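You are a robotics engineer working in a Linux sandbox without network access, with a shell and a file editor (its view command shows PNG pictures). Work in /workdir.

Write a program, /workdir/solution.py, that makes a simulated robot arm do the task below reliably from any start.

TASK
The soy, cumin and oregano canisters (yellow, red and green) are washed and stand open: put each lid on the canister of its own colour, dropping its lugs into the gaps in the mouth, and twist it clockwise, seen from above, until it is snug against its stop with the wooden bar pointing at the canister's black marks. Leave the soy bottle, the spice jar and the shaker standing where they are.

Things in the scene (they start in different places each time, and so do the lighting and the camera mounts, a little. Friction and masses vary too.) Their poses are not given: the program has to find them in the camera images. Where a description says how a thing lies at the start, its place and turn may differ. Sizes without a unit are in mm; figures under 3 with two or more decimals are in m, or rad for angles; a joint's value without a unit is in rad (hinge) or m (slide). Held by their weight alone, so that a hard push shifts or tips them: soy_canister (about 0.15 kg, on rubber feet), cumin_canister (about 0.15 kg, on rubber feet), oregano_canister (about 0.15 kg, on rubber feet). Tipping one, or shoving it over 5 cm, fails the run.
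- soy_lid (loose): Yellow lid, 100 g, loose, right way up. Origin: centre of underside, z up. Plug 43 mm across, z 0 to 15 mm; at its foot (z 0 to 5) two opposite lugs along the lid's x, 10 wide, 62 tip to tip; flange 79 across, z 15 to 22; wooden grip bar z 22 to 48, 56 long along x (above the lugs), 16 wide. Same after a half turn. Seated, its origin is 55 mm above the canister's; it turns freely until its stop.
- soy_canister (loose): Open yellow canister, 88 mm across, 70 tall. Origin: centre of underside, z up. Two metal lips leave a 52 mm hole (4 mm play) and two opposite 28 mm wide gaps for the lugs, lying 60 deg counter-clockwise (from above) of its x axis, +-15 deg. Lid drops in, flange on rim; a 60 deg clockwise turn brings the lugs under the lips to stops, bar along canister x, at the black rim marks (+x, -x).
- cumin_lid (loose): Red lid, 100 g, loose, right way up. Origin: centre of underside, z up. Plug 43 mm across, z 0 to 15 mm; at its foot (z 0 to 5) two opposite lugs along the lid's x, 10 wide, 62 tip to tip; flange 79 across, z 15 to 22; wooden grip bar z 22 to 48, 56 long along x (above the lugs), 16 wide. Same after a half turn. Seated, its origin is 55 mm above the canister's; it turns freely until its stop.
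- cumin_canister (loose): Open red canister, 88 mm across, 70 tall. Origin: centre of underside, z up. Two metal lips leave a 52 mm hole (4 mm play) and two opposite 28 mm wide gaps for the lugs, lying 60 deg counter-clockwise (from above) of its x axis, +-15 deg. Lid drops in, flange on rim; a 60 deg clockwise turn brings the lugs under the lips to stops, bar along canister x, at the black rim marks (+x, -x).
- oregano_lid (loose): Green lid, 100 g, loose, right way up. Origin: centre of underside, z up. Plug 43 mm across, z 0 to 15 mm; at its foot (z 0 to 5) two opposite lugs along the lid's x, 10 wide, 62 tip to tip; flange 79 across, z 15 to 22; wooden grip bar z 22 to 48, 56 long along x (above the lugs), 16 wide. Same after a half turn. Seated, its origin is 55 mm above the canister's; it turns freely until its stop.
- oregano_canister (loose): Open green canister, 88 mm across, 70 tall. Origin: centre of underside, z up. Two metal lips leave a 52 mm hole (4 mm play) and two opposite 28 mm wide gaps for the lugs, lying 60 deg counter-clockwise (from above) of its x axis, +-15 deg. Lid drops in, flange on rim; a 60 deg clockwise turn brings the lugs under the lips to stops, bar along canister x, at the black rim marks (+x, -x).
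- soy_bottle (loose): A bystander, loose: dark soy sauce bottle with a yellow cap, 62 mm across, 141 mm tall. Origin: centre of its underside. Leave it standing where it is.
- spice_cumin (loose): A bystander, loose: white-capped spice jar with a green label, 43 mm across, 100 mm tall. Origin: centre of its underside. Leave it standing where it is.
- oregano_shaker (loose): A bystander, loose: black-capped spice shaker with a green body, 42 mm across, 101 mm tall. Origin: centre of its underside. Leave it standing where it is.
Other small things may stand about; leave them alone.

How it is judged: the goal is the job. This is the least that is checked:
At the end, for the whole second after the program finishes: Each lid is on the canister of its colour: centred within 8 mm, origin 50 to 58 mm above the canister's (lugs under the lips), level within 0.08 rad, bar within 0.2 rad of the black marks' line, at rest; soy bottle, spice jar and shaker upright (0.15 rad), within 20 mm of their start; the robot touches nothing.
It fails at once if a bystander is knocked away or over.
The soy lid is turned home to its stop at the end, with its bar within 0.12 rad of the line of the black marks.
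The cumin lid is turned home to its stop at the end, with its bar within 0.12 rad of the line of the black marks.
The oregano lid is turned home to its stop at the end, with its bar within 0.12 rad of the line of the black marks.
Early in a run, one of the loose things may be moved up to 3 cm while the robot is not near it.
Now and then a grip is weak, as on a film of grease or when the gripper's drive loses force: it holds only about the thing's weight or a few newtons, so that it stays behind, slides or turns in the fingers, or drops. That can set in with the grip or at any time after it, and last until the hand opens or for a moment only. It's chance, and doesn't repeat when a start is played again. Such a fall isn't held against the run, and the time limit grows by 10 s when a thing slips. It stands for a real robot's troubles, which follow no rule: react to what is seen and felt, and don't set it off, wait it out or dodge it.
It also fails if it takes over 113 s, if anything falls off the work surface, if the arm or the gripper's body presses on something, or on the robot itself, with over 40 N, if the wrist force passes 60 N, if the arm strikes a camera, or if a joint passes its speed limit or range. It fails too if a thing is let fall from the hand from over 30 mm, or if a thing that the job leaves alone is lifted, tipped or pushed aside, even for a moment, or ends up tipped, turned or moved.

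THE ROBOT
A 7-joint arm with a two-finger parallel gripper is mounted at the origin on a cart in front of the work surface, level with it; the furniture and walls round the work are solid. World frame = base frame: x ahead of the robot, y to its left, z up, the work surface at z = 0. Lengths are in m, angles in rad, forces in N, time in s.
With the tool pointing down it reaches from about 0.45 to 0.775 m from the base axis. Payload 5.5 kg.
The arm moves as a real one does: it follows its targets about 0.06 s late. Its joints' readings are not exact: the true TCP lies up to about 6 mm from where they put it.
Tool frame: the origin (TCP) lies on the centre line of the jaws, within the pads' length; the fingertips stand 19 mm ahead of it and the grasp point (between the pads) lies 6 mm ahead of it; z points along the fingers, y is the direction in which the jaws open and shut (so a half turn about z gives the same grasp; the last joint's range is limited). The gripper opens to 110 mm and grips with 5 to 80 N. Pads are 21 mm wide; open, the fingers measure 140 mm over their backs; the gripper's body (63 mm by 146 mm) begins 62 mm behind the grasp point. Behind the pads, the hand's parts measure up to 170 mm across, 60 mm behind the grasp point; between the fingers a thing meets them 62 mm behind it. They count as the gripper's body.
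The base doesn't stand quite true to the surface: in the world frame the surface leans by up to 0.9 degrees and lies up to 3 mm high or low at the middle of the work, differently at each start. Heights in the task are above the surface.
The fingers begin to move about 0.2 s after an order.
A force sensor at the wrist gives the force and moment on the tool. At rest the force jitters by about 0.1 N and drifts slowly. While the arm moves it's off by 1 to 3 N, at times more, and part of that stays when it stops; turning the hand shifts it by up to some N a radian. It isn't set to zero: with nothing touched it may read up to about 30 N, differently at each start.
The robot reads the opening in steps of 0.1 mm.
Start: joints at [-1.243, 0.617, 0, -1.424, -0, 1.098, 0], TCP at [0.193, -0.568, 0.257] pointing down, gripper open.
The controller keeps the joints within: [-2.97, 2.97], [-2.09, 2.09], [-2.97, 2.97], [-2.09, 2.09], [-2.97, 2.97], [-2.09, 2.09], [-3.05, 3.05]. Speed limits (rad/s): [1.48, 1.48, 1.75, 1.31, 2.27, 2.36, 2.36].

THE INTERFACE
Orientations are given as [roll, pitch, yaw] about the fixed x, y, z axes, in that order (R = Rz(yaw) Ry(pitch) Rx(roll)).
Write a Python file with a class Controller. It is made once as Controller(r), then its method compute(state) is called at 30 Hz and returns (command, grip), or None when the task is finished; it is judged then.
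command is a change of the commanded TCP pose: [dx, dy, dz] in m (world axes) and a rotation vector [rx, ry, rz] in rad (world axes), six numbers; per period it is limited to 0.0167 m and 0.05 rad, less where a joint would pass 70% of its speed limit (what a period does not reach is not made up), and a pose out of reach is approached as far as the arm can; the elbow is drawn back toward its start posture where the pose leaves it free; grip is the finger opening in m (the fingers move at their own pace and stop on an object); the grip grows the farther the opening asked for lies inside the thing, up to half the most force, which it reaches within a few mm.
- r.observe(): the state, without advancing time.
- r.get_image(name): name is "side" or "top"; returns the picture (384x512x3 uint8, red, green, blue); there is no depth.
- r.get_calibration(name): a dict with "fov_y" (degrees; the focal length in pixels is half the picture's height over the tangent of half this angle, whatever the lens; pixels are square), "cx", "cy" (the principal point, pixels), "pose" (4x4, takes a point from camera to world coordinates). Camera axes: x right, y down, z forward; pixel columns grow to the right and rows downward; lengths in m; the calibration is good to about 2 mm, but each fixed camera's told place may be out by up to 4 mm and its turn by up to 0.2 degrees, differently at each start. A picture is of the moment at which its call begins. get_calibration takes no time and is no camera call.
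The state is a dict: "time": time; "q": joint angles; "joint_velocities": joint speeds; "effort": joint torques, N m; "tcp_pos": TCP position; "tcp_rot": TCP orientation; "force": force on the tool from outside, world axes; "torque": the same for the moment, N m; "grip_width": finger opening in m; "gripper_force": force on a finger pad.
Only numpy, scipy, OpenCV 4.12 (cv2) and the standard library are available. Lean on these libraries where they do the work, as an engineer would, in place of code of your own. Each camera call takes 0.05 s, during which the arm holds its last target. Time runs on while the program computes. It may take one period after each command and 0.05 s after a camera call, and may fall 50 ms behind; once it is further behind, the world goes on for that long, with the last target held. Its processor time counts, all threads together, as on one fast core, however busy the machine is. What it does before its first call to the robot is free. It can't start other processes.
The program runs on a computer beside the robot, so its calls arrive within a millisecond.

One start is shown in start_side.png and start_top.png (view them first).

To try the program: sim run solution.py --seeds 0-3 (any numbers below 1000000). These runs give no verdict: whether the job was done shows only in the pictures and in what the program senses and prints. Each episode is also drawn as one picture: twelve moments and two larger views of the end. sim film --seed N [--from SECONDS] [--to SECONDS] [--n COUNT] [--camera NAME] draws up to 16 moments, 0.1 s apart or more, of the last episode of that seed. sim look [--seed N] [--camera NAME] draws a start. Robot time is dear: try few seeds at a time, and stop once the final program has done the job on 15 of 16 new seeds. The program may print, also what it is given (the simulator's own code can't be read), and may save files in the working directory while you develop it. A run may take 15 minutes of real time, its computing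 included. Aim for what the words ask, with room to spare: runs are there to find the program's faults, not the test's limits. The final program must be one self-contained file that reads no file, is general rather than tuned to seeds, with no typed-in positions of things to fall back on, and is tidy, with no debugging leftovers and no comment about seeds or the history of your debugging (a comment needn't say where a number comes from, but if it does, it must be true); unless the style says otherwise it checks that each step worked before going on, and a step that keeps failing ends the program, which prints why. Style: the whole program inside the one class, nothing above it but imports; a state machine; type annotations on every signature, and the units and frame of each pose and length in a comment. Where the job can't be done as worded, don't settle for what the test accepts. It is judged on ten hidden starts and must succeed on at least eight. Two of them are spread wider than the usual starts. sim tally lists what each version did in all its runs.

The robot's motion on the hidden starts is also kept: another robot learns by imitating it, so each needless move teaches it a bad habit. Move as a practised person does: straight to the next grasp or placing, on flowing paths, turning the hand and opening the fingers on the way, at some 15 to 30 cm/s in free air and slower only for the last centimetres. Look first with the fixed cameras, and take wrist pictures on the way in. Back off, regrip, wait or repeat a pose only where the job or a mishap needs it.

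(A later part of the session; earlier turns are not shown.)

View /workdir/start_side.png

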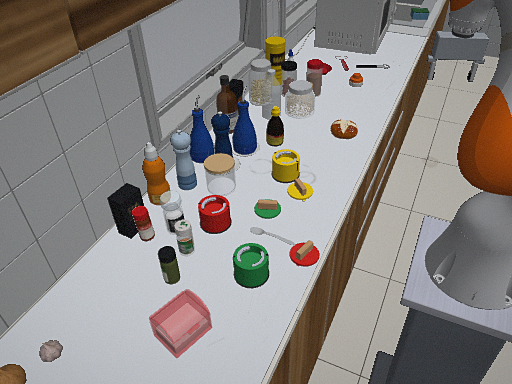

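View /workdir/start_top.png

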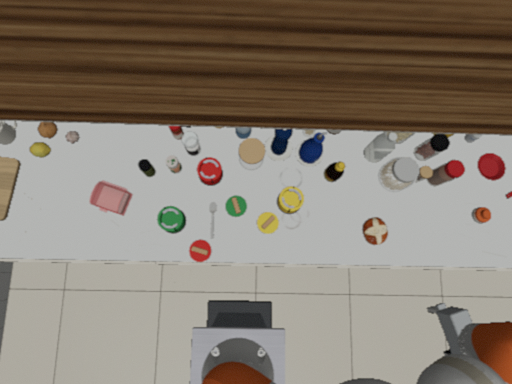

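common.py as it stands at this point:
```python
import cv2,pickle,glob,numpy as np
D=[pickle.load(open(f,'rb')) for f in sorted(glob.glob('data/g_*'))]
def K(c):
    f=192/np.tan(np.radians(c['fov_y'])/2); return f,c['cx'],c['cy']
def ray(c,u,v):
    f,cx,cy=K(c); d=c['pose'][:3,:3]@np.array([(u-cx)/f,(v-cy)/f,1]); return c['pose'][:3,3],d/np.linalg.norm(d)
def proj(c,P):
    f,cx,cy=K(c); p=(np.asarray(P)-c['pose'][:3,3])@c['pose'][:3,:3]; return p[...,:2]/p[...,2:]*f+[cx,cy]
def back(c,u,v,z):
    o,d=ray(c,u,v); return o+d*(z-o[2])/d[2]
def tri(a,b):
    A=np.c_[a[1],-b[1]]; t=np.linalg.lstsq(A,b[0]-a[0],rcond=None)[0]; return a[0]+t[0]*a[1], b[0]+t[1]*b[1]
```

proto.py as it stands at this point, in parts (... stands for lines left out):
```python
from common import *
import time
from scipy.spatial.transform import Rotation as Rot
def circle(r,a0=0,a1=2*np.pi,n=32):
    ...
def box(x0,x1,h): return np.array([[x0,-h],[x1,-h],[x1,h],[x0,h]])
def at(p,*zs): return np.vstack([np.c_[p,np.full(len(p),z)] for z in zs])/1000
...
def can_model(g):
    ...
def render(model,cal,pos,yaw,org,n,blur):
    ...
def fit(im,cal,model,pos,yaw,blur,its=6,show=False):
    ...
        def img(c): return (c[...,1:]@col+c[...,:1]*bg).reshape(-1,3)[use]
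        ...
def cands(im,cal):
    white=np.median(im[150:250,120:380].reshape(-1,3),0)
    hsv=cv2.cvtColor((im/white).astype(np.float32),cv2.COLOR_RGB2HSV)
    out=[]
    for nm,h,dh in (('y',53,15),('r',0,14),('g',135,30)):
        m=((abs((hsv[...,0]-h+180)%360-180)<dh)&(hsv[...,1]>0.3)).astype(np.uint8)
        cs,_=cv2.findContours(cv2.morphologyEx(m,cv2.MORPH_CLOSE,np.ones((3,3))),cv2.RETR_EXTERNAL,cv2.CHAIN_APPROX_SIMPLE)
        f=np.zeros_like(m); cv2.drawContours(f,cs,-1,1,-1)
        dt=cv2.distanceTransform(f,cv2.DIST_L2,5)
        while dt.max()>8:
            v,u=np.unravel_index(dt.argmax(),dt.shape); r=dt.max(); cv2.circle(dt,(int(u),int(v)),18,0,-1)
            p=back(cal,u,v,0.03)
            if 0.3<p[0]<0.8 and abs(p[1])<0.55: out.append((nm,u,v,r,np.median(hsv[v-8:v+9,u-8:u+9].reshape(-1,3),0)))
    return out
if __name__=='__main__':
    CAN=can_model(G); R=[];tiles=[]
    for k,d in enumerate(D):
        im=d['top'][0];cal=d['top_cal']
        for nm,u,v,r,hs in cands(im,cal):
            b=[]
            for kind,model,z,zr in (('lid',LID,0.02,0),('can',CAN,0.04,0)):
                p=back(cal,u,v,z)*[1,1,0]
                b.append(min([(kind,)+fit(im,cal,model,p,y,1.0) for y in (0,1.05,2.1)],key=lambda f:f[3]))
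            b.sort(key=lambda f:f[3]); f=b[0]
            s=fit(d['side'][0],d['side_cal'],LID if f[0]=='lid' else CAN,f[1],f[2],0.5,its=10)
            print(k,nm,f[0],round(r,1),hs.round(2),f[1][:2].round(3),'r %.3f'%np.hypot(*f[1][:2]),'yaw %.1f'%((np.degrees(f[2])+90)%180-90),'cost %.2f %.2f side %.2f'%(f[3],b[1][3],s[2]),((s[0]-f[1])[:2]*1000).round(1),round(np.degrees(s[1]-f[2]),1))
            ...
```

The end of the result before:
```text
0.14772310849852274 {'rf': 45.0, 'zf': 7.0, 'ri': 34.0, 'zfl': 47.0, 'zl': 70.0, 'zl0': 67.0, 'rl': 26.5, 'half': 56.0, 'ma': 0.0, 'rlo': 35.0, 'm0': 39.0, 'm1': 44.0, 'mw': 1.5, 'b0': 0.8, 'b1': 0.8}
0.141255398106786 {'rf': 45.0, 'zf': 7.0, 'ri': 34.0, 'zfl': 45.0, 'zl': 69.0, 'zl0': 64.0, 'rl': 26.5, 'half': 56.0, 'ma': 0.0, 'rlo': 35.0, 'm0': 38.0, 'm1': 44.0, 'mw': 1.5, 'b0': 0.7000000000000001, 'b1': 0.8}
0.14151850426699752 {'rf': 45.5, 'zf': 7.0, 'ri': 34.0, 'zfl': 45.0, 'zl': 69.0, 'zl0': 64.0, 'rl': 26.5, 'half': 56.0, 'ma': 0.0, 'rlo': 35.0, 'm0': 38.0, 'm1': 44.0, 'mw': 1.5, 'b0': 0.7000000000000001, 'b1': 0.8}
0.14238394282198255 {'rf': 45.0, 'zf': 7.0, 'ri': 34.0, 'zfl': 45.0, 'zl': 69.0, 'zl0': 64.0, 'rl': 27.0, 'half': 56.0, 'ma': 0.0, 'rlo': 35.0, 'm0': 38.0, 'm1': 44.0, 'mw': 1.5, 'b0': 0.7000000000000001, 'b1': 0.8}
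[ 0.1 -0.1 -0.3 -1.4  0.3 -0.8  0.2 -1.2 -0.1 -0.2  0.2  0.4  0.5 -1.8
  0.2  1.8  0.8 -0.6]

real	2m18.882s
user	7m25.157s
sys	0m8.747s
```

```bash
cd /workdir; cat > solution.py <<'E'
from collections import deque
from dataclasses import dataclass
from itertools import permutations
from typing import Any, Callable, Optional

import cv2
import numpy as np
from scipy.spatial.transform import Rotation


class Controller:
    DT = 1 / 30
    HUES = {"yellow": (53, 15), "red": (0, 14), "green": (135, 35)}
    CAMERA_SLOTS = {"side": slice(0, 6), "top": slice(6, 12)}
    PLANE = slice(12, 15)
    SEAT = 0.055
    LIPS = 0.069
    GRIP_Z = 0.050
    CLEAR = 0.125
    CLEAR_TALL = 0.165
    TWIST = np.pi / 3
    OPEN = 0.05
    FAST, SLOW = 0.28, 0.03
    TURN_RATE = 1.2
    TABLE, BLACK, WALL, FACE, MOUTH, TRIM_SIDE, TRIM = range(7)
    PATCH, FINE = 64, 4
    FOCUS = {"lid": 0.028, "open": 0.062, "closed": 0.075}

    @dataclass(eq=False)
    class Part:
        colour: str
        shape: str
        slot: slice
        yaw: float = 0.0
        where: str = "unknown"

    @dataclass
    class View:
        name: str
        focal: float
        centre: np.ndarray
        pose: np.ndarray
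        image: np.ndarray
        hsv: np.ndarray

    @dataclass
    class Fit:
        pos: np.ndarray
        yaw: float
        score: float
        seen: float

    def __init__(self, r):
        cv2.setNumThreads(1)
        self.r = r
        self.models = self.build_models()
        self.lids, self.cans = {}, {}
        for i, c in enumerate(self.HUES):
            self.lids[c] = self.Part(c, "lid", slice(15 + 6 * i, 18 + 6 * i))
            self.cans[c] = self.Part(c, "open", slice(18 + 6 * i, 21 + 6 * i))
        self.x = np.zeros(33)
        sigma = np.r_[([0.003] * 3 + [0.002] * 3) * 2, 0.002, 0.009, 0.009, [1.0] * 18]
        self.cov = np.diag(sigma ** 2)
        for idx, s in (([0, 6], 0.003), ([1, 7], 0.003), ([2, 8, 12], 0.003)):
            self.cov[np.ix_(idx, idx)] += s ** 2
        self.state, self.ticks = self.survey, 0
        self.grip = self.OPEN
        self.legs = deque()
        self.kernel = np.hanning(17)[1:-1] / np.hanning(17).sum()
        self.trail = deque(maxlen=len(self.kernel))
        self.tilt = Rotation.identity()
        self.forces = deque(maxlen=12)

    # ---------------------------------------------------------------- main
    def compute(self, state):
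        self.s = state
        self.pos = np.array(state["tcp_pos"])
        self.rot = Rotation.from_euler("xyz", state["tcp_rot"])
        if not self.trail:
            self.sent = np.r_[self.pos, state["tcp_rot"][2]]
            self.sent_rot = self.rot
            self.halt()
        self.forces.append(np.r_[state["force"], state["torque"]])
        self.ticks += 1
        self.state()
        if self.state is None:
            return None
        return self.advance(), self.grip

    def enter(self, state):
        self.state, self.ticks = state, 0

    # ---------------------------------------------------------------- states
    def survey(self):
        top, side = self.look("top"), self.look("side")
        parts = [*self.lids.values(), *self.cans.values()]
        for p in parts:
            fit = self.search(top, p)
            self.x[p.slot], p.yaw, p.where = fit.pos, fit.yaw, "table"
            self.sighted(top, p, fit)
            self.update(lambda x: x[p.slot][2] - self.surface(x, x[p.slot]), 0.0, 0.0004)
        for p in parts:
            fit = self.track(side, p)
            print(p.colour, p.shape, fit, p.yaw)
            if fit: self.sighted(side, p, fit)
        self.tilt = Rotation.from_rotvec([self.x[14], -self.x[13], 0])
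        self.todo = list(min(permutations(self.HUES), key=self.order_cost))
        print(self.x.round(4))
        self.next_lid()

    def order_cost(self, order):
        stops = [self.pos] + [self.x[d[c].slot] for c in order for d in (self.lids, self.cans)]
        return np.linalg.norm(np.diff(stops, axis=0)[:, :2], axis=1).sum()

    def next_lid(self):
        if not self.todo:
            self.go([(self.raw + [0, 0, 0.08, 0], self.FAST)])
            return self.enter(self.finish)
        self.lid, self.can = self.lids[self.todo[0]], self.cans[self.todo[0]]
        self.grasp_yaw, self.drop_yaw = self.choose_yaws()
        self.grip = self.OPEN
        goal = self.grasp_pose()
        self.go(self.hop(goal, 0.02) + [(goal + [0, 0, 0.015, 0], 0.2)])
        self.enter(self.approach)

    def grasp_pose(self):
        return np.r_[self.x[self.lid.slot] + [0, 0, self.GRIP_Z], self.near(self.lid.yaw, self.grasp_yaw)]

    def drop_pose(self, height):
        yaw = self.near(self.can.yaw + self.TWIST, self.drop_yaw)
        return np.r_[self.x[self.can.slot] + [0, 0, height] - self.tool(yaw).apply(self.x[self.lid.slot]), yaw]

    def approach(self):
        if np.linalg.norm((self.grasp_pose()[:3] - self.pos)[:2]) > 0.04: return
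        side = self.look("side")
        fit = self.track(side, self.lid)
        print("lid", fit, self.x[self.lid.slot], self.lid.yaw)
        if fit: self.sighted(side, self.lid, fit)
        goal = self.grasp_pose()
        self.go([(np.r_[goal[:2], self.raw[2] - 0.005, goal[3]], self.FAST), (goal + [0, 0, 0.012, 0], 0.2), (goal, 0.06)])
        self.enter(self.descend)

    def descend(self):
        if self.arrived(0.003):
            self.grip = 0.0
            self.enter(self.close)

    def close(self):
        if self.s["gripper_force"] > 20 or self.ticks > 45:
            self.take_in_hand()
            goal = self.drop_pose(self.CLEAR)
            self.go(self.hop(goal, self.GRIP_Z) + [(goal - [0, 0, 0.03, 0], 0.06)])
            self.enter(self.carry)

    def take_in_hand(self):
        s = self.lid.slot
        A = np.eye(len(self.x))
        A[s, s] = np.diag([1, 0, 1]) @ self.rot.as_matrix().T
        self.x[s] -= self.pos
        self.x, self.cov = A @ self.x, A @ self.cov @ A.T
        self.cov[s, s] += np.diag([0.001, 0.0007, 0.001]) ** 2
        self.lid.where = "hand"

    def carry(self):
        if np.linalg.norm((self.drop_pose(0)[:3] - self.pos)[:2]) > 0.003 and not self.arrived(): return
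        side = self.look("side")
        before = self.drop_pose(0)
        self.lid.yaw = self.sent[3]
        for p in (self.lid, self.can):
            fit = self.track(side, p)
            print(p.shape, fit, self.place(self.x, p), p.yaw)
            if fit: self.sighted(side, p, fit)
        print("corr", (self.drop_pose(0) - before).round(4), self.x[self.lid.slot].round(4))
        self.go([(self.drop_pose(self.LIPS + 0.008), 0.15), (self.drop_pose(self.SEAT - 0.008), self.SLOW)])
        self.enter(self.insert)

    def insert(self):
        h = self.pos[2] - self.drop_pose(0)[2]
        if h > self.LIPS + 0.006:
            self.zero = np.mean(list(self.forces)[-3:], axis=0)
        elif self.forces[-1][2] - self.zero[2] > 4 or self.arrived():
            print("contact", h, self.forces[-1] - self.zero, self.sent[:3] - self.pos)
            self.sent_z = self.pos[2]
            self.halt()
            self.go([(np.r_[self.raw[:2], self.pos[2] + 0.0003, self.raw[3]], 0.05)])
            self.trail.extend([self.legs[0][0]] * 15)
            if h > self.SEAT + 0.006:
                self.grip = self.OPEN
                return self.enter(self.release)
            self.go([(self.legs[0][0] - [0, 0, 0, self.TWIST - 0.15], 0.9), (self.legs[0][0] - [0, 0, 0, self.TWIST + 0.2], 0.3)])
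            self.enter(self.twist)

    def twist(self):
        if self.arrived():
            self.grip = self.OPEN
            self.enter(self.release)

    def release(self):
        if self.s["grip_width"] > 0.03:
            self.lid.where, self.can.shape = "closed", "closed"
            self.todo.pop(0)
            self.next_lid()

    def finish(self):
        if self.arrived():
            self.look("side"), self.look("top")
            self.state = None

    # ---------------------------------------------------------------- motion
    @staticmethod
    def near(angle, to):
        return to + (angle - to + np.pi / 2) % np.pi - np.pi / 2

    def tool(self, yaw):
        return self.tilt * Rotation.from_euler("xyz", [np.pi, 0, yaw])

    def choose_yaws(self):
        bearing = lambda p: np.arctan2(p[1], p[0])
        base = self.s["q"][6] + self.sent[3] - bearing(self.pos)
        best = []
        for i in (-1, 0, 1):
            grasp = self.near(self.lid.yaw, self.sent[3]) + i * np.pi
            for j in (-1, 0, 1):
                drop = self.near(self.can.yaw + self.TWIST, grasp) + j * np.pi
                at_can = base + bearing(self.x[self.can.slot]) - drop
                q7 = np.abs([base + bearing(self.x[self.lid.slot]) - grasp, at_can, at_can + self.TWIST + 0.2]).max()
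                best.append((abs(grasp - self.sent[3]) + abs(drop - grasp) + 100 * (q7 > 2.85), grasp, drop))
        return min(best)[1:]

    def hop(self, goal, hang):
        a, b = self.raw.copy(), goal.copy()
        z = self.surface(self.x, goal) + self.CLEAR + hang
        a[2], b[2] = max(a[2], z), z
        u = np.linspace(0, 1, 9)[:, None]
        path = a + u * (b - a)
        radius = np.linalg.norm(path[:, :2], axis=1)
        floor = np.interp(u[:, 0], [0, 0.3, 0.7, 1], [radius[0], 0.45, 0.45, radius[-1]])
        path[:, :2] *= np.maximum(1, np.minimum(floor, 0.45) / radius)[:, None]
        return [(p, self.FAST) for p in path]

    def go(self, legs):
        self.legs = deque(legs)

    def halt(self):
        self.legs.clear()
        self.raw = self.sent.copy()
        self.trail.extend([self.raw] * len(self.kernel))

    def arrived(self, within=0.0002):
        d = self.raw - self.sent
        return not self.legs and np.linalg.norm(d * [1, 1, 1, 0.05]) < within

    def advance(self):
        left = self.DT
        while self.legs and left > 0:
            goal, speed = self.legs[0]
            d = goal - self.raw
            dist = np.linalg.norm(d[:3])
            need = max(dist / speed, abs(d[3]) / (self.TURN_RATE if dist > 0.002 else speed))
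            if need <= left:
                self.raw = self.legs.popleft()[0]
            else:
                self.raw = self.raw + d * left / need
            left -= need
        self.trail.append(self.raw)
        target = self.kernel @ np.array(self.trail)
        turn = (self.tool(target[3]) * self.sent_rot.inv()).as_rotvec()
        turn[:2] = np.clip(turn[:2], -0.002, 0.002)
        command = np.r_[target[:3] - self.sent[:3], turn]
        self.sent, self.sent_rot = target, Rotation.from_rotvec(turn) * self.sent_rot
        return command

    # ---------------------------------------------------------------- filter
    def surface(self, x, p):
        return x[self.PLANE] @ [1, p[0] - 0.55, p[1]]

    def place(self, x, part):
        return self.pos + self.rot.apply(x[part.slot]) if part.where == "hand" else x[part.slot]

    def update(self, h, z, sigma):
        h0 = np.atleast_1d(h(self.x))
        H = np.array([(h(self.x + e) - h0) / 1e-6 for e in 1e-6 * np.eye(len(self.x))]).T
        K = self.cov @ H.T @ np.linalg.inv(H @ self.cov @ H.T + sigma ** 2 * np.eye(len(h0)))
        self.x = self.x + K @ (z - h0)
        self.cov = self.cov - K @ H @ self.cov

    def sighted(self, view, part, fit):
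        up = [0, 0, self.FOCUS[part.shape]]
        self.update(lambda x: self.project(self.camera(view, x), self.place(x, part) + up),
                    self.project(self.camera(view, self.x), fit.pos + up), 0.2 / fit.seen ** 2)

    # ---------------------------------------------------------------- vision
    def look(self, name):
        cal = self.r.get_calibration(name)
        image = cv2.GaussianBlur(self.r.get_image(name).astype(np.float32), (0, 0), 0.9 if name == "side" else 0.5)
        view = self.View(name, image.shape[0] / 2 / np.tan(np.radians(cal["fov_y"]) / 2),
                         np.array([cal["cx"], cal["cy"]]), np.array(cal["pose"]), image, image)
        grid = np.mgrid[0.4:0.7:12j, -0.4:0.4:24j, 0:0:1j].reshape(3, -1).T
        white = np.median(self.sample(view, grid), axis=0)
        view.hsv = cv2.cvtColor(image / white, cv2.COLOR_RGB2HSV)
        return view

    def camera(self, view, x):
        error = x[self.CAMERA_SLOTS[view.name]]
        return view.pose[:3, 3] + error[:3], cv2.Rodrigues(error[3:])[0] @ view.pose[:3, :3], view.focal, view.centre

    @staticmethod
    def project(camera, points):
        origin, axes, focal, centre = camera
        p = (points - origin) @ axes
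        return p[..., :2] / p[..., 2:] * focal + centre

    @staticmethod
    def unproject(camera, pixel, z):
        origin, axes, focal, centre = camera
        ray = axes @ np.r_[(pixel - centre) / focal, 1]
        return origin + ray * (z - origin[2]) / ray[2]

    def sample(self, view, points):
        uv = self.project(self.camera(view, self.x), points).astype(np.float32)
        return cv2.remap(view.image, uv[None], None, cv2.INTER_LINEAR)[0]

    def colour_mask(self, view, colour):
        hue, spread = self.HUES[colour]
        off = np.abs(view.hsv[..., 0] - hue)
        return ((np.minimum(off, 360 - off) < spread) & (view.hsv[..., 1] > 0.25)).astype(np.float32)

    @staticmethod
    def arc(radius, start=0.0, stop=348.75, count=32):
        a = np.radians(np.linspace(start, stop, count))
        return radius * np.c_[np.cos(a), np.sin(a)]

    @staticmethod
    def box(x0, x1, y0, y1):
        return np.array([[x0, y0], [x1, y0], [x1, y1], [x0, y1]], float)

    @staticmethod
    def prism(outline, *heights):
        return np.vstack([np.c_[outline, np.full(len(outline), z)] for z in heights]) / 1000

    def build_models(self):
        arc, box, prism = self.arc, self.box, self.prism
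        bar = box(-28, 28, -8, 8)
        lid = [(self.BLACK, prism(box(-31, 31, -5, 5), 0, 5), False),
               (self.WALL, prism(arc(39.5), 15, 22), False), (self.FACE, prism(arc(39.5), 22), False),
               (self.TRIM_SIDE, prism(bar, 22, 48), False), (self.TRIM, prism(bar, 48), False)]
        body = [(self.BLACK, prism(arc(45), 0, 7), False),
                (self.WALL, prism(arc(44), 7, 70), False), (self.FACE, prism(arc(44), 70), False)]
        lips = [np.vstack([arc(r, a, a + 28, 3) for r in (26.5, 35)])
                for middle in (-30, 150) for a in range(middle - 56, middle + 56, 28)]
        mouth = [(self.MOUTH, prism(arc(34), 70), False), (self.FACE, prism(arc(34), 45), True),
                 *[(self.TRIM_SIDE, prism(p, 64, 69), True) for p in lips],
                 *[(self.TRIM, prism(p, 69), True) for p in lips],
                 *[(self.BLACK, prism(s * box(38, 44, -1.5, 1.5), 70), False) for s in (1, -1)]]
        seated = [(label, points + [0, 0, self.SEAT], False) for label, points, _ in lid[1:]]
        return {"lid": lid, "open": body + mouth, "closed": body + seated}

    def render(self, camera, shape, pos, yaw, corner):
        axes = cv2.Rodrigues(np.array([0.0, 0.0, yaw]))[0]
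        labels = np.zeros((self.PATCH * self.FINE,) * 2, np.uint8)
        inside = np.full_like(labels, self.MOUTH)
        for label, points, within in self.models[shape]:
            uv = (self.project(camera, points @ axes.T + pos) - corner + 0.5) * self.FINE - 0.5
            cv2.fillConvexPoly(inside if within else labels, cv2.convexHull(np.int32(uv * 16)), label, shift=4)
        np.copyto(labels, inside, where=labels == self.MOUTH)
        cover = cv2.merge([cv2.resize(cv2.compare(labels, k, cv2.CMP_EQ), (self.PATCH,) * 2, interpolation=cv2.INTER_AREA)
                           for k in range(7)])
        return cv2.GaussianBlur(cover.astype(np.float32) / 255, (0, 0), 0.8)

    def unhidden(self, view, part, pos):
        camera = self.camera(view, self.x)
        gap = self.s["grip_width"] * 500
        hand = [self.prism(s * self.box(-12, 12, gap, gap + 17), -60, 22) for s in (1, -1)]
        hand += [self.prism(self.box(-34, 34, -85, 85), -135, -50), self.prism(self.arc(65), -350, -135)]
        solids = [self.pos + self.rot.apply(points) for points in hand]
        for other in (*self.lids.values(), *self.cans.values()):
            at = self.place(self.x, other)
            if other is not part and other.where in ("table", "hand") and \
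                    np.linalg.norm(at - camera[0]) < np.linalg.norm(pos - camera[0]):
                axes = Rotation.from_euler("z", other.yaw)
                solids += [at + axes.apply(points) for label, points, _ in self.models[other.shape]
                           if label in (self.WALL, self.TRIM_SIDE)]
        free = np.ones(view.image.shape[:2], np.uint8)
        for points in solids:
            cv2.fillConvexPoly(free, cv2.convexHull(np.int32(self.project(camera, points) * 16)), 0, shift=4)
        return cv2.erode(free, np.ones((3, 3), np.uint8)).astype(np.float32)

    def cut(self, image, corner, size):
        return cv2.warpAffine(image, np.float32([[1, 0, -corner[0]], [0, 1, -corner[1]]]), (size, size),
                              flags=cv2.INTER_NEAREST, borderMode=cv2.BORDER_REPLICATE)

    def fit(self, view, part, pos, yaw, free):
        camera, up = self.camera(view, self.x), np.array([0, 0, self.FOCUS[part.shape]])
        corner = np.round(self.project(camera, pos + 0.6 * up)) - self.PATCH // 2
        patch, free = self.cut(view.image, corner, self.PATCH), self.cut(free, corner, self.PATCH)
        for i in range(10):
            cover = self.render(camera, part.shape, pos, yaw, corner)
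            if i % 3 == 0:
                by_yaw = (self.render(camera, part.shape, pos, yaw + 0.06, corner)
                          - self.render(camera, part.shape, pos, yaw - 0.06, corner)) / 0.12
            around = cv2.erode(np.float32(cover[..., 0] > 0.98), np.ones((3, 3)))
            use = (around == 0) & (free > 0)
            if use.sum() < 100:
                return self.Fit(pos, yaw, 0.0, 0.0)
            around *= free
            behind = (cv2.GaussianBlur(patch * around[..., None], (0, 0), 1.5)
                      / (cv2.GaussianBlur(around, (0, 0), 1.5)[..., None] + 1e-9))[use]
            share, own = cover[use][:, 1:], patch[use] - cover[use][:, :1] * behind
            weight = np.ones(len(share))
            for _ in range(2):
                colours = np.linalg.solve(share.T * weight @ share + 1e-3 * np.eye(6), share.T * weight @ own)
                error = own - share @ colours
                weight = 1 / (1 + (error ** 2).sum(1) / 30 ** 2)
            by_v, by_u = np.gradient(cover, axis=(0, 1))
            J = np.stack([(d[use][:, 1:] @ colours + d[use][:, :1] * behind).ravel() for d in (-by_u, -by_v, by_yaw)])
            Jw = J * np.repeat(weight, 3)
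            step = np.linalg.solve(Jw @ J.T + np.eye(3), Jw @ error.ravel())
            pos = self.unproject(camera, self.project(camera, pos + up) + 0.85 * step[:2], pos[2] + up[2]) - up
            yaw += 0.85 * np.clip(step[2], -0.4, 0.4)
            if np.abs(step * [1, 1, 6]).max() < 0.07:
                break
        face = cover[..., self.FACE] > 0.8
        coloured = self.cut(self.colour_mask(view, part.colour), corner, self.PATCH)[face & use].sum() / max((face & use).sum(), 1)
        spread = weight @ ((patch[use] - np.average(patch[use], 0, weight)) ** 2).sum(1)
        score = coloured * (1 - np.sqrt(weight @ (error ** 2).sum(1) / spread))
        return self.Fit(pos, yaw, score, 1 - (cover[..., 0][use].sum() + (1 - cover[..., 0][~use]).sum() * 1 - cover[..., 0][use].sum()) / (1 - cover[..., 0]).sum())

    def guess_yaw(self, view, part, pos):
        radius, height, offset = (30, 69, np.pi / 6) if part.shape == "open" else (20, 48 + 55 * (part.shape == "closed"), 0.0)
        ring = self.arc(radius)
        rgb = self.sample(view, pos + self.prism(ring, height))
        pale = rgb.min(1) / (rgb.max(1) + 1)
        return np.angle(pale @ (ring @ [1, 1j]) ** 2) / 2 + offset

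    def search(self, view, part):
        camera = self.camera(view, self.x)
        disc = cv2.getStructuringElement(cv2.MORPH_ELLIPSE, (23, 23)).astype(np.float32)
        density = cv2.filter2D(self.colour_mask(view, part.colour), -1, disc / disc.sum())
        fits = []
        while density.max() > 0.35:
            pixel = cv2.minMaxLoc(density)[3]
            cv2.circle(density, pixel, 19, 0, -1)
            pos = self.unproject(camera, np.array(pixel), self.FOCUS[part.shape]) * [1, 1, 0]
            if pos[0] > 0.3 and np.hypot(*pos[:2]) < 0.82:
                fits.append(self.fit(view, part, pos, self.guess_yaw(view, part, pos), self.unhidden(view, part, pos)))
        self.dbg = sorted([round(f.score,2) for f in fits])[::-1]
        return max(fits, key=lambda f: f.score, default=None)

    def track(self, view, part):
        camera, pos = self.camera(view, self.x), self.place(self.x, part)
        up = np.array([0, 0, self.FOCUS[part.shape]])
        free = self.unhidden(view, part, pos)
        corner = np.round(self.project(camera, pos + 0.6 * up)) - self.PATCH // 2
        cover = self.render(camera, part.shape, pos, part.yaw, corner)
        template = cover[..., [self.WALL, self.FACE, self.MOUTH]].sum(-1) - 0.5
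        template *= cv2.erode(cover[..., 0], np.ones((5, 5))) < 0.5
        reach = 16
        window = self.cut((self.colour_mask(view, part.colour) - 0.5) * free, corner - reach, self.PATCH + 2 * reach)
        shift = np.array(cv2.minMaxLoc(cv2.matchTemplate(window, template, cv2.TM_CCORR))[3]) - reach
        pos = self.unproject(camera, self.project(camera, pos + up) + shift, pos[2] + up[2]) - up
        return self.fit(view, part, pos, part.yaw, free)
E
cat > off.py <<'E'
from common import *
import time,sys
from solution import Controller
from scipy.spatial.transform import Rotation
class R:
    def __init__(s,d): s.d=d
    def get_image(s,n): return s.d[n][0]
    def get_calibration(s,n): return s.d[n+'_cal']
for k,d in enumerate(D):
    c=Controller(R(d)); c.s=d['st']; c.pos=d['st']['tcp_pos']; c.rot=Rotation.from_euler('xyz',d['st']['tcp_rot'])
    t0=time.process_time()
    top,side=c.look('top'),c.look('side'); parts=[*c.lids.values(),*c.cans.values()]; F={}
    for p in parts:
        f=c.search(top,p); F[p]=(f,c.dbg)
        c.x[p.slot],p.yaw,p.where=f.pos,f.yaw,'table'; c.sighted(top,p,f); c.update(lambda x: x[p.slot][2]-c.surface(x,x[p.slot]),0.,0.0004)
    t1=time.process_time()
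    for p in parts:
        F[p]+=(c.track(side,p),)
    M={p:c.project(c.camera(side,c.x),F[p][2].pos+[0,0,c.FOCUS[p.shape]]) for p in parts}
    for p in parts:
        up=[0,0,c.FOCUS[p.shape]]
        c.update(lambda x:c.project(c.camera(side,x),x[p.slot]+up),M[p],0.2/F[p][2].seen**2)
    t2=time.process_time()
    print(k,'t %.2f %.2f'%(t1-t0,t2-t1),(c.x[:15]*1000).round(1))
    for p in parts:
        f,db,g=F[p]
        print('  ',p.colour,p.shape,[float(a) for a in db],'side %.2f %.2f dyaw %.1f'%(g.score,g.seen,np.degrees(g.yaw-f.yaw)),(M[p]-c.project(c.camera(side,c.x),c.x[p.slot]+[0,0,c.FOCUS[p.shape]])).round(2))
E
OMP_NUM_THREADS=1 python3 off.py
```

```text
0 t 2.19 0.73 [ -0.4   0.1  -3.2   1.3   0.2   0.4   0.4  -0.1   2.2   0.1  -0.5  -0.6
   0.4 -12.2  -1.5]
   yellow lid [0.84, 0.47] side 0.84 1.00 dyaw 0.4 [ 0.05 -0.11]
   red lid [0.85, 0.58, 0.55, 0.28] side 0.87 1.00 dyaw -0.0 [ 0.09 -0.05]
   green lid [0.84, 0.56] side 0.77 0.64 dyaw 4.6 [0.08 0.16]
   yellow open [0.73, 0.31] side 0.80 0.91 dyaw 0.8 [0.21 0.07]
   red open [0.75, 0.44, 0.41, 0.29] side 0.84 1.00 dyaw -6.7 [0.06 0.01]
   green open [0.68, 0.24] side 0.90 1.00 dyaw 13.8 [-0.33  0.05]
1 t 3.03 0.76 [  1.7  -5.1  -7.8   0.3  -0.5   1.4  -1.7   5.1   9.3   3.8   0.7  -0.9
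  -0.7 -15.3  -1.2]
   yellow lid [0.83, 0.45] side 0.86 1.00 dyaw 0.4 [ 0.49 -0.4 ]
   red lid [0.84, 0.57, 0.34, 0.15] side 0.86 1.00 dyaw -0.4 [0.1  0.22]
   green lid [0.84, 0.46] side 0.84 1.00 dyaw -1.7 [0.37 0.05]
   yellow open [0.45, 0.31] side 0.78 1.00 dyaw 0.9 [0.01 0.18]
   red open [0.6, 0.33, 0.27, 0.25] side 0.89 1.00 dyaw -21.0 [-0.33  0.19]
   green open [0.52, 0.26] side 0.88 1.00 dyaw 34.1 [-0.5  -0.31]
2 t 2.40 0.70 [-0.3 -0.2  0.4 -0.5 -0.2 -0.2  0.3  0.2  0.  -0.  -0.2  0.1 -0.2 -5.
  7.7]
   yellow lid [0.87, 0.47] side 0.86 1.00 dyaw -1.6 [ 0.02 -0.06]
   red lid [0.86, 0.55, 0.55, 0.25] side 0.87 0.51 dyaw 3.0 [ 0.2  -0.13]
   green lid [0.88, 0.44] side 0.87 1.00 dyaw 1.5 [ 0.06 -0.04]
   yellow open [0.7, 0.34] side 0.83 1.00 dyaw -0.8 [0.   0.08]
   red open [0.82, 0.42, 0.37, 0.33] side 0.90 1.00 dyaw 14.7 [-0.1   0.04]
   green open [0.82, 0.3] side 0.90 0.87 dyaw 13.8 [ 0.01 -0.  ]
3 t 2.22 0.66 [-0.1 -1.1 -1.1 -0.   0.4  0.1  0.1  1.1  1.4  0.8 -0.  -0.2 -0.1  5.5
 -2. ]
   yellow lid [0.8, 0.47] side 0.85 1.00 dyaw -0.6 [0.02 0.06]
   red lid [0.85, 0.54, 0.29, 0.23] side 0.88 0.98 dyaw 1.8 [0.09 0.06]
   green lid [0.85, 0.47] side 0.84 1.00 dyaw -1.0 [ 0.06 -0.02]
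   yellow open [0.75, 0.3] side 0.86 1.00 dyaw 14.5 [-0.05 -0.07]
   red open [0.7, 0.31, 0.28, 0.24] side 0.82 1.00 dyaw 1.6 [-0.11 -0.03]
   green open [0.78, 0.27] side 0.92 1.00 dyaw 22.4 [0.01 0.  ]
4 t 2.56 0.92 [ -1.1   0.6  -1.9   1.4   0.1  -1.4   1.1  -0.6   1.   -0.7  -0.7   1.
   0.4 -13.5  -2.3]
   yellow lid [0.84, 0.47] side 0.83 1.00 dyaw 2.4 [ 0.07 -0.07]
   red lid [0.87, 0.56, 0.53, 0.26] side 0.88 1.00 dyaw -0.0 [-0.02 -0.06]
   green lid [0.86, 0.48] side 0.88 1.00 dyaw 1.8 [ 0.09 -0.07]
   yellow open [0.79, 0.31] side 0.89 1.00 dyaw 18.1 [0.03 0.06]
   red open [0.73, 0.43, 0.38, 0.34] side 0.82 0.89 dyaw 2.7 [-0.12  0.02]
   green open [0.71, 0.28] side 0.89 1.00 dyaw 23.5 [-0.11  0.09]
5 t 2.98 1.05 [-0.5 -1.7  0.6 -1.2 -0.1 -0.9  0.5  1.7  0.8  1.1 -0.2  0.6 -0.6 -1.6
  4.2]
   yellow lid [0.84, 0.48] side 0.85 1.00 dyaw 2.1 [-0.02  0.06]
   red lid [0.85, 0.56, 0.32, 0.15] side 0.87 1.00 dyaw 1.6 [-0.03 -0.16]
   green lid [0.87, 0.57] side 0.88 1.00 dyaw 2.3 [0.15 0.07]
   yellow open [0.84, 0.36] side 0.81 0.91 dyaw 6.6 [ 0.14 -0.12]
   red open [0.77, 0.3, 0.25, 0.24] side 0.81 1.00 dyaw 21.9 [-0.02  0.23]
   green open [0.69, 0.27] side 0.86 1.00 dyaw 3.8 [-0.19 -0.1 ]
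6 t 2.84 0.64 [-1.   0.1 -1.3  0.   0.3  1.8  1.  -0.1  0.8  0.4 -0.7 -2.2  0.2 -7.
  1.1]
   yellow lid [0.84, 0.43] side 0.85 1.00 dyaw -1.7 [-0.06 -0.02]
   red lid [0.87, 0.48, 0.47, 0.16] side 0.88 1.00 dyaw -4.6 [ 0.02 -0.  ]
   green lid [0.89, 0.28] side 0.87 1.00 dyaw -2.3 [ 0.02 -0.1 ]
   yellow open [0.87, 0.29] side 0.88 1.00 dyaw 0.3 [-0.08 -0.  ]
   red open [0.75, 0.34, 0.33, 0.27] side 0.90 1.00 dyaw -35.7 [0.06 0.05]
   green open [0.88, 0.27] side 0.92 1.00 dyaw 0.4 [0.07 0.08]
7 t 3.41 0.86 [-0.3 -1.4 -1.  -0.2  0.6  0.3  0.3  1.4  1.5  0.5 -0.2 -0.5 -0.3  8.4
  6.5]
   yellow lid [0.85, 0.49] side 0.86 1.00 dyaw -1.3 [ 0.07 -0.02]
   red lid [0.86, 0.5, 0.49, 0.38] side 0.87 1.00 dyaw 2.6 [0.14 0.16]
   green lid [0.87, 0.49] side 0.87 1.00 dyaw -1.9 [ 0.01 -0.05]
   yellow open [0.85, 0.32] side 0.89 1.00 dyaw -0.8 [-0.03 -0.03]
   red open [0.79, 0.37, 0.35, 0.32] side 0.90 1.00 dyaw 21.4 [-0.05  0.16]
   green open [0.52, 0.27] side 0.89 1.00 dyaw -33.9 [-0.16 -0.21]
8 t 3.09 0.89 [-0.  -0.6 -1.6  0.8 -0.  -0.2  0.   0.6  1.5  0.2 -0.1  0.1  0.  -4.7
 -3.5]
   yellow lid [0.86, 0.44] side 0.86 1.00 dyaw 1.2 [ 0.04 -0.04]
   red lid [0.86, 0.53, 0.47, 0.26] side 0.88 1.00 dyaw 1.0 [-0.02  0.03]
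   green lid [0.86, 0.47] side 0.89 1.00 dyaw 0.9 [ 0.15 -0.04]
   yellow open [0.75, 0.32] side 0.88 1.00 dyaw 16.3 [-0.01  0.04]
   red open [0.67, 0.4, 0.34, 0.33] side 0.88 1.00 dyaw 28.9 [-0.2  -0.04]
   green open [0.66, 0.25] side 0.82 1.00 dyaw -0.2 [0.03 0.03]
9 t 2.23 0.63 [ 1.6 -1.3  0.8 -0.  -0.6 -2.5 -1.6  1.3  0.8  0.2  0.7  3.1 -0.7 -0.9
 -5.3]
   yellow lid [0.86, 0.37] side 0.83 1.00 dyaw 2.0 [ 0.05 -0.08]
   red lid [0.88, 0.57, 0.48, 0.22] side 0.91 0.57 dyaw 1.0 [0.06 0.58]
   green lid [0.86, 0.47] side 0.85 1.00 dyaw -0.1 [ 0.02 -0.07]
   yellow open [0.73, 0.31] side 0.89 0.99 dyaw -17.5 [0.1  0.12]
   red open [0.86, 0.39, 0.36, 0.33] side 0.89 1.00 dyaw -2.2 [0.04 0.11]
   green open [0.51, 0.26] side 0.78 1.00 dyaw 0.1 [-0.25 -0.14]
10 t 2.15 0.94 [  3.2  -0.6 -11.3   0.9   5.3  -3.6  -3.2   0.6   6.    3.8   1.4   4.9
   2.3  95.8 -17.3]
   yellow lid [0.87, 0.41] side 0.86 1.00 dyaw 0.4 [0.03 1.38]
   red lid [0.86, 0.55, 0.24] side 0.86 1.00 dyaw -1.4 [0.12 0.2 ]
   green lid [0.85, 0.44] side 0.50 1.00 dyaw -1.2 [ 0.27 -0.11]
   yellow open [0.34, 0.33] side 0.80 1.00 dyaw -1.8 [-0.69  2.01]
   red open [0.73, 0.32, 0.19] side 0.87 1.00 dyaw 7.9 [-0.06  1.59]
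   green open [0.83, 0.26] side 0.04 1.00 dyaw 4.9 [ 0.12 -5.15]
11 t 2.10 1.07 [ -2.8  -2.7  -1.6   1.4   1.8  -3.1   2.8   2.7   1.8   0.5  -1.7   1.8
  -0.1  11.2 -14.7]
   yellow lid [0.84, 0.44] side 0.82 1.00 dyaw -1.2 [0.11 0.28]
   red lid [0.86, 0.58, 0.47, 0.37] side 0.86 1.00 dyaw 0.7 [ 0.04 -0.17]
   green lid [0.83, 0.5] side 0.85 1.00 dyaw 1.5 [0.14 0.49]
   yellow open [0.83, 0.33] side 0.74 1.00 dyaw 10.0 [0.09 0.27]
   red open [0.64, 0.45, 0.3, 0.26] side 0.84 1.00 dyaw -37.3 [-0.36 -0.92]
   green open [0.76, 0.26] side 0.84 1.00 dyaw 28.2 [-0.09  0.02]
12 t 2.04 0.68 [-0.5 -0.2 -0.7  0.7  0.4 -0.8  0.5  0.2  0.4  0.  -0.3  0.6  0.1  4.3
 -8.8]
   yellow lid [0.84, 0.5] side 0.85 1.00 dyaw -1.2 [0.02 0.03]
   red lid [0.84, 0.56, 0.49, 0.25] side 0.87 1.00 dyaw -4.3 [0.01 0.05]
   green lid [0.87, 0.42] side 0.87 0.78 dyaw -1.2 [-0.09 -0.15]
   yellow open [0.87, 0.31] side 0.89 1.00 dyaw 0.7 [ 0.02 -0.01]
   red open [0.8, 0.44, 0.36, 0.33] side 0.91 1.00 dyaw 11.5 [-0.03 -0.01]
   green open [0.8, 0.28] side 0.92 1.00 dyaw 19.4 [-0.01 -0.02]
13 t 2.21 0.73 [  2.2   1.2  -0.3   0.5  -1.5   1.   -2.2  -1.2   0.   -0.7   1.3   0.
   0.1 -14.3   2.2]
   yellow lid [0.86, 0.42] side 0.86 1.00 dyaw 0.6 [ 0.03 -0.05]
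   red lid [0.84, 0.49, 0.47, 0.2] side 0.88 1.00 dyaw 2.2 [ 0.01 -0.02]
   green lid [0.86, 0.41] side 0.90 1.00 dyaw -2.5 [ 0.06 -0.14]
   yellow open [0.74, 0.33] side 0.87 1.00 dyaw 20.6 [0.   0.01]
   red open [0.79, 0.36, 0.33, 0.28] side 0.89 1.00 dyaw 21.4 [-0.06  0.07]
   green open [0.74, 0.23] side 0.90 1.00 dyaw -38.8 [-0.    0.14]
14 t 2.69 1.02 [ -0.6  -0.9  -1.1   2.4   0.8  -3.6   0.6   0.9   1.2  -1.1  -0.3   3.3
  -0.   13.1 -12.2]
   yellow lid [0.83, 0.45] side 0.82 1.00 dyaw -1.6 [ 0.02 -0.34]
   red lid [0.86, 0.58, 0.51, 0.22] side 0.86 1.00 dyaw 2.3 [0.18 0.48]
   green lid [0.85, 0.52] side 0.86 1.00 dyaw 1.7 [0.13 0.14]
   yellow open [0.67, 0.31] side 0.82 1.00 dyaw 13.7 [-0.    0.12]
   red open [0.8, 0.43, 0.33, 0.23, 0.21] side 0.90 1.00 dyaw 12.8 [0.04 0.32]
   green open [0.55, 0.29] side 0.86 1.00 dyaw -30.2 [-0.45 -0.76]
15 t 2.11 0.65 [ 0.4 -0.9  1.7 -1.5 -0.2  0.6 -0.4  0.9 -0.4  0.6  0.2 -0.5 -0.6  3.1
  8.1]
   yellow lid [0.86, 0.45] side 0.86 1.00 dyaw 0.5 [-0.09 -0.17]
   red lid [0.87, 0.48, 0.25] side 0.87 1.00 dyaw 0.8 [0.06 0.11]
   green lid [0.88, 0.4] side 0.86 1.00 dyaw 1.4 [-0.02  0.03]
   yellow open [0.72, 0.26] side 0.81 1.00 dyaw -0.1 [-0.02  0.02]
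   red open [0.81, 0.32, 0.2] side 0.89 1.00 dyaw 18.0 [ 0.01 -0.03]
   green open [0.82, 0.25] side 0.90 1.00 dyaw 11.1 [0.06 0.07]
```

```bash
cd /workdir; sed -i 's/enumerate(D)/enumerate(D[:int(sys.argv[1])])/' off.py; OMP_NUM_THREADS=1 python3 -m cProfile -s tottime off.py 2 | head -50 | tail -35
```

```text
   green open [0.52, 0.26] side 0.88 1.00 dyaw 34.1 [-0.5  -0.31]
         640347 function calls (625597 primitive calls) in 9.066 seconds

   Ordered by: internal time

   ncalls  tottime  percall  cumtime  percall filename:lineno(function)
     3570    3.736    0.001    3.736    0.001 {compare}
       12    0.918    0.076    0.918    0.076 {filter2D}
       44    0.593    0.013    6.128    0.139 solution.py:392(fit)
      510    0.445    0.001    5.044    0.010 solution.py:358(render)
     3570    0.397    0.000    0.397    0.000 {resize}
     9488    0.175    0.000    0.175    0.000 solution.py:307(project)
       68    0.163    0.002    0.175    0.003 solution.py:323(colour_mask)
     1066    0.140    0.000    0.140    0.000 {GaussianBlur}
      363    0.106    0.000    0.106    0.000 {built-in method marshal.loads}
      276    0.106    0.000    0.132    0.000 _function_base_impl.py:994(gradient)
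     1510    0.095    0.000    0.095    0.000 {Rodrigues}
    64/61    0.090    0.001    0.098    0.002 {built-in method _imp.create_dynamic}
       12    0.075    0.006    0.075    0.006 {matchTemplate}
     8256    0.064    0.000    0.064    0.000 {fillConvexPoly}
     1776    0.059    0.000    0.059    0.000 {method 'reduce' of 'numpy.ufunc' objects}
     1660    0.057    0.000    0.057    0.000 {method 'astype' of 'numpy.ndarray' objects}
      828    0.052    0.000    0.097    0.000 _linalg.py:382(solve)
       16    0.051    0.003    0.051    0.003 {built-in method _pickle.load}
     8256    0.046    0.000    0.046    0.000 {convexHull}
      928    0.038    0.000    0.052    0.000 _index_tricks_impl.py:344(__getitem__)
    64/26    0.032    0.000    0.845    0.032 {built-in method _imp.exec_dynamic}
       44    0.030    0.001    0.115    0.003 solution.py:370(unhidden)
      720    0.028    0.000    0.028    0.000 {built-in method _io.open_code}
     1958    0.027    0.000    0.027    0.000 {built-in method posix.stat}
      363    0.027    0.000    0.135    0.000 <frozen importlib._bootstrap_external>:779(_compile_bytecode)
     1854    0.026    0.000    0.045    0.000 _docscrape.py:67(read_to_condition)
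      239    0.026    0.000    0.026    0.000 {built-in method builtins.eval}
      510    0.025    0.000    0.025    0.000 {merge}
       41    0.025    0.001    0.025    0.001 {built-in method builtins.compile}
```

```bash
cd /workdir; python3 - <<'E'
s=open('solution.py').read()
a=s.index("        cover = cv2.merge("); b=s.index("    def unhidden")
s=s[:a]+"""        counts = np.bincount((self.cells + labels).ravel(), minlength=7 * self.PATCH ** 2)
        return cv2.GaussianBlur(np.float32(counts).reshape(self.PATCH, self.PATCH, 7) / self.FINE ** 2, (5, 5), 0.8)

"""+s[b:]
s=s.replace("        self.lids, self.cans = {}, {}\n","        self.cells = 7 * np.arange(self.PATCH ** 2).reshape(self.PATCH, -1).repeat(self.FINE, 0).repeat(self.FINE, 1)\n        self.lids, self.cans = {}, {}\n")
s=s.replace("""        disc = cv2.getStructuringElement(cv2.MORPH_ELLIPSE, (23, 23)).astype(np.float32)
        density = cv2.filter2D(self.colour_mask(view, part.colour), -1, disc / disc.sum())
""","""        density = cv2.blur(cv2.blur(self.colour_mask(view, part.colour), (21, 21)), (9, 9))
""").replace("np.array(pixel), self.FOCUS[part.shape])","np.array(pixel), 0.65 * self.FOCUS[part.shape])")
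s=s.replace("self.fit(view, part, pos, self.guess_yaw(view, part, pos), self.unh","self.fit(view, part, pos, None, self.unh")
s=s.replace("""        for i in range(10):
            cover""","""        guessing = yaw is None
        for i in range(10):
            if guessing and i in (0, 3):
                yaw = self.guess_yaw(view, part, pos)
            cover""").replace("if np.abs(step * [1, 1, 6]).max() < 0.07:","if np.abs(step * [1, 1, 6]).max() < 0.07 and i >= 3 * guessing:")
open('solution.py','w').write(s)
E
OMP_NUM_THREADS=1 python3 off.py 16 | grep -v ' lid '; OMP_NUM_THREADS=1 python3 -m cProfile -s tottime off.py 4 | grep -A22 Ordered
```

```text
0 t 0.85 0.20 [-0.6  1.1 -1.1  1.   0.2  0.3  0.6 -1.1  0.1 -0.6 -0.4 -0.5  0.5 -7.3
 -3. ]
   yellow open [0.86, 0.31] side 0.87 0.93 dyaw 0.8 [0.07 0.06]
   red open [0.86, 0.41, 0.4, 0.29] side 0.89 1.00 dyaw -1.3 [0.05 0.06]
   green open [0.87, 0.24] side 0.90 1.00 dyaw 1.1 [-0.01  0.04]
1 t 0.61 0.23 [ 1.   0.1  2.5 -0.9 -1.2 -0.4 -1.  -0.1 -1.3 -0.3  0.7  0.8 -0.5 -7.8
  3.6]
   yellow open [0.86, 0.3] side 0.84 1.00 dyaw -0.8 [-0.    0.15]
   red open [0.88, 0.33, 0.27, 0.25] side 0.89 1.00 dyaw -0.3 [ 0.04 -0.02]
   green open [0.87, 0.27] side 0.89 1.00 dyaw -0.0 [0.03 0.09]
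2 t 0.93 0.18 [-0.3  0.1  0.9 -0.7 -0.1 -0.1  0.3 -0.1 -0.5 -0.1 -0.2 -0.  -0.2 -2.8
  7.5]
   yellow open [0.85, 0.34] side 0.88 1.00 dyaw 0.5 [0.01 0.12]
   red open [0.87, 0.41, 0.36, 0.33] side 0.90 1.00 dyaw -0.5 [0.01 0.02]
   green open [0.86, 0.3] side 0.90 0.88 dyaw 0.8 [-0.04 -0.02]
3 t 0.54 0.16 [-0.  -0.9 -0.5 -0.1  0.5  0.5  0.   0.9  1.1  0.6 -0.1 -0.6 -0.3  6.5
 -1.5]
   yellow open [0.87, 0.31] side 0.88 1.00 dyaw -1.1 [-0.04 -0.1 ]
   red open [0.85, 0.31, 0.3, 0.25] side 0.89 1.00 dyaw -0.5 [0.03 0.2 ]
   green open [0.87, 0.27] side 0.92 1.00 dyaw -1.5 [ 0.   -0.02]
4 t 0.51 0.19 [ -1.2   1.4  -0.7   1.1  -0.   -1.5   1.2  -1.4  -0.5  -1.   -0.7   1.1
   0.5 -12.5  -2.8]
   yellow open [0.87, 0.32] side 0.89 1.00 dyaw 0.4 [-0.01  0.07]
   red open [0.88, 0.4, 0.36, 0.34] side 0.88 0.90 dyaw -0.2 [-0.05  0.09]
   green open [0.89, -0.0] side 0.91 1.00 dyaw -0.8 [0.07 0.03]
5 t 0.54 0.21 [-0.8 -0.8  2.7 -1.4 -0.2 -1.2  0.8  0.8 -1.4  0.3 -0.2  0.8 -0.6  2.3
  2.1]
   yellow open [0.88, 0.36] side 0.81 0.92 dyaw -0.4 [ 0.02 -0.08]
   red open [0.87, 0.31, 0.3, 0.24] side 0.83 1.00 dyaw 0.1 [0.03 0.26]
   green open [0.88, 0.26] side 0.86 1.00 dyaw 0.1 [ 0.04 -0.14]
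6 t 0.47 0.17 [-1.   0.3 -1.  -0.   0.3  1.7  1.  -0.3  0.5  0.3 -0.7 -2.1  0.2 -6.9
  1.6]
   yellow open [0.89, 0.29] side 0.87 1.00 dyaw 0.2 [-0.06  0.02]
   red open [0.89, 0.34, 0.33] side 0.92 1.00 dyaw -0.2 [0.09 0.09]
   green open [0.88, 0.27] side 0.92 1.00 dyaw 0.3 [0.05 0.04]
7 t 0.56 0.17 [-0.7 -0.8  0.  -0.7  0.1  0.9  0.7  0.8  0.5  0.5 -0.3 -1.2 -0.2 -0.9
  8.2]
   yellow open [0.86, 0.32] side 0.89 1.00 dyaw -0.2 [-0.01 -0.1 ]
   red open [0.86, 0.36, 0.35, 0.32] side 0.90 1.00 dyaw -0.8 [-0.04  0.11]
   green open [0.89, 0.26] side 0.90 1.00 dyaw -0.9 [0.01 0.09]
8 t 0.51 0.16 [-0.3  0.3  0.1  0.3 -0.2  0.3  0.3 -0.3 -0.1 -0.2 -0.2 -0.4  0.  -7.4
 -4.4]
   yellow open [0.89, 0.33] side 0.90 1.00 dyaw -0.7 [ 0.02 -0.01]
   red open [0.87, 0.36, 0.34, 0.33] side 0.91 1.00 dyaw -0.5 [0.02 0.11]
   green open [0.88, 0.24] side 0.90 1.00 dyaw -0.2 [0.03 0.06]
9 t 0.75 0.23 [ 0.9 -0.5  2.5 -0.9 -1.1 -1.2 -0.9  0.5 -1.   0.2  0.5  1.5 -0.7 -9.4
 -3.5]
   yellow open [0.82, 0.31] side 0.89 0.99 dyaw 0.2 [ 0.01 -0.02]
   red open [0.89, 0.38, 0.36, 0.32] side 0.90 1.00 dyaw 0.6 [0.07 0.12]
   green open [0.89, 0.27] side 0.90 1.00 dyaw 1.5 [-0.03  0.04]
10 t 0.53 0.22 [ 2.6  0.6 -8.8 -0.2  4.9 -1.8 -2.6 -0.6  4.2  4.   1.1  3.   2.  83.6
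 -5.6]
   yellow open [0.85, 0.32] side 0.86 1.00 dyaw 0.2 [-0.25  2.7 ]
   red open [0.87, 0.32, 0.28] side 0.87 1.00 dyaw 0.4 [0.13 1.69]
   green open [0.85, 0.26] side 0.05 1.00 dyaw 12.8 [-0.12 -5.6 ]
11 t 0.53 0.17 [-3.2 -1.7 -0.9 -0.   1.3 -1.8  3.2  1.7  1.3  1.2 -1.8  0.3 -0.2  3.1
 -8.7]
   yellow open [0.86, 0.33] side 0.74 1.00 dyaw -0.1 [0.02 0.01]
   red open [0.86, 0.42, 0.33, 0.3] side 0.86 1.00 dyaw -0.6 [-0.04  0.06]
   green open [0.88, 0.26] side 0.85 1.00 dyaw -0.2 [ 0.   -0.06]
12 t 0.56 0.27 [-0.4  0.  -0.4  0.7  0.4 -1.1  0.4 -0.   0.2 -0.2 -0.2  0.9  0.1  4.
 -7.4]
   yellow open [0.88, 0.31] side 0.89 1.00 dyaw 0.0 [0.02 0.02]
   red open [0.86, 0.42, 0.33, 0.32] side 0.90 1.00 dyaw -1.2 [-0.01  0.04]
   green open [0.88, 0.27] side 0.92 1.00 dyaw -0.3 [-0.04 -0.06]
13 t 0.60 0.16 [  2.2   1.5   0.1   0.3  -1.5   1.   -2.2  -1.5  -0.5  -0.8   1.3  -0.
   0.2 -13.8   2.5]
   yellow open [0.87, 0.34] side 0.89 1.00 dyaw -0.0 [ 0.02 -0.  ]
   red open [0.88, 0.36, 0.33] side 0.90 1.00 dyaw -0.2 [0.   0.04]
   green open [0.89, 0.23] side 0.90 1.00 dyaw 1.7 [-0.   0.2]
14 t 0.54 0.15 [-1.3  0.3  0.1  0.3  0.6 -0.3  1.3 -0.3 -0.4 -0.3 -0.8 -0.3  0.2  0.8
 -3.1]
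   yellow open [0.86, 0.32] side 0.87 1.00 dyaw -0.1 [0.07 0.05]
   red open [0.87, 0.43, 0.39, 0.32] side 0.90 1.00 dyaw -0.4 [0.01 0.03]
   green open [0.88, 0.28] side 0.90 1.00 dyaw 1.6 [ 0.05 -0.06]
15 t 0.48 0.20 [ 0.4 -0.8  1.9 -1.5 -0.3  0.7 -0.4  0.8 -0.6  0.5  0.2 -0.6 -0.6  2.
  7.5]
   yellow open [0.87, 0.27] side 0.86 1.00 dyaw -0.1 [0.01 0.01]
   red open [0.87, 0.31, 0.28] side 0.89 1.00 dyaw -0.4 [ 0.01 -0.02]
   green open [0.87, 0.26] side 0.90 1.00 dyaw -0.3 [0.04 0.08]
   Ordered by: internal time

   ncalls  tottime  percall  cumtime  percall filename:lineno(function)
     1042    0.712    0.001    1.128    0.001 solution.py:359(render)
       88    0.557    0.006    2.392    0.027 solution.py:392(fit)
      136    0.225    0.002    0.241    0.002 solution.py:324(colour_mask)
    17605    0.174    0.000    0.174    0.000 solution.py:308(project)
     2182    0.151    0.000    0.151    0.000 {GaussianBlur}
     3106    0.131    0.000    0.131    0.000 {Rodrigues}
      566    0.112    0.000    0.143    0.000 _function_base_impl.py:994(gradient)
       24    0.100    0.004    0.100    0.004 {matchTemplate}
     3708    0.063    0.000    0.063    0.000 {method 'reduce' of 'numpy.ufunc' objects}
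    15063    0.061    0.000    0.061    0.000 {fillConvexPoly}
      363    0.055    0.000    0.055    0.000 {built-in method marshal.loads}
     1698    0.050    0.000    0.094    0.000 _linalg.py:382(solve)
    64/61    0.050    0.001    0.054    0.001 {built-in method _imp.create_dynamic}
     1994    0.049    0.000    0.067    0.000 _index_tricks_impl.py:344(__getitem__)
    15063    0.047    0.000    0.047    0.000 {convexHull}
     2446    0.037    0.000    0.037    0.000 {method 'astype' of 'numpy.ndarray' objects}
       88    0.030    0.000    0.128    0.001 solution.py:370(unhidden)
       16    0.029    0.002    0.029    0.002 {built-in method _pickle.load}
      678    0.027    0.000    0.027    0.000 {erode}
       48    0.027    0.001    0.027    0.001 {blur}
--
        1    0.000    0.000    0.000    0.000 case.py:352(_OrderedChainMap)
        1    0.000    0.000    0.000    0.000 csc.py:1(<module>)
        2    0.000    0.000    0.000    0.000 core.py:3509(shape)
        1    0.000    0.000    0.000    0.000 parse.py:336(ParseResult)
        1    0.000    0.000    0.000    0.000 matfuncs.py:1(<module>)
        1    0.000    0.000    0.000    0.000 pydoc.py:2232(ModuleScanner)
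        1    0.000    0.000    0.000    0.000 _aliases.py:182(UniqueAllResult)
        1    0.000    0.000    0.000    0.000 _orthogonal.py:115(orthopoly1d)
        1    0.000    0.000    0.000    0.000 _codata.py:142(exact2002)
        1    0.000    0.000    0.000    0.000 _nbit_base.py:7(NBitBase)
        1    0.000    0.000    0.000    0.000 {method '__enter__' of '_thread.lock' objects}
        1    0.000    0.000    0.000    0.000 core.py:7054(_frommethod)
        1    0.000    0.000    0.000    0.000 __init__.py:866(_Tellable)
        1    0.000    0.000    0.000    0.000 csr.py:1(<module>)
        1    0.000    0.000    0.000    0.000 _exceptions.py:37(_UFuncNoLoopError)
        1    0.000    0.000    0.000    0.000 special_matrices.py:1(<module>)
        1    0.000    0.000    0.000    0.000 __init__.py:332(DeprecatedNonAbstract)
        1    0.000    0.000    0.000    0.000 auxfuncs.py:617(throw_error)
        1    0.000    0.000    0.000    0.000 __init__.py:722(LZMADecompressor)
        1    0.000    0.000    0.000    0.000 argparse.py:1022(_StoreFalseAction)
        1    0.000    0.000    0.000    0.000 _globals.py:32(_NoValueType)
        1    0.000    0.000    0.000    0.000 arrayprint.py:1388(DatetimeFormat)
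        1    0.000    0.000    0.000    0.000 exceptions.py:109(AxisError)
```

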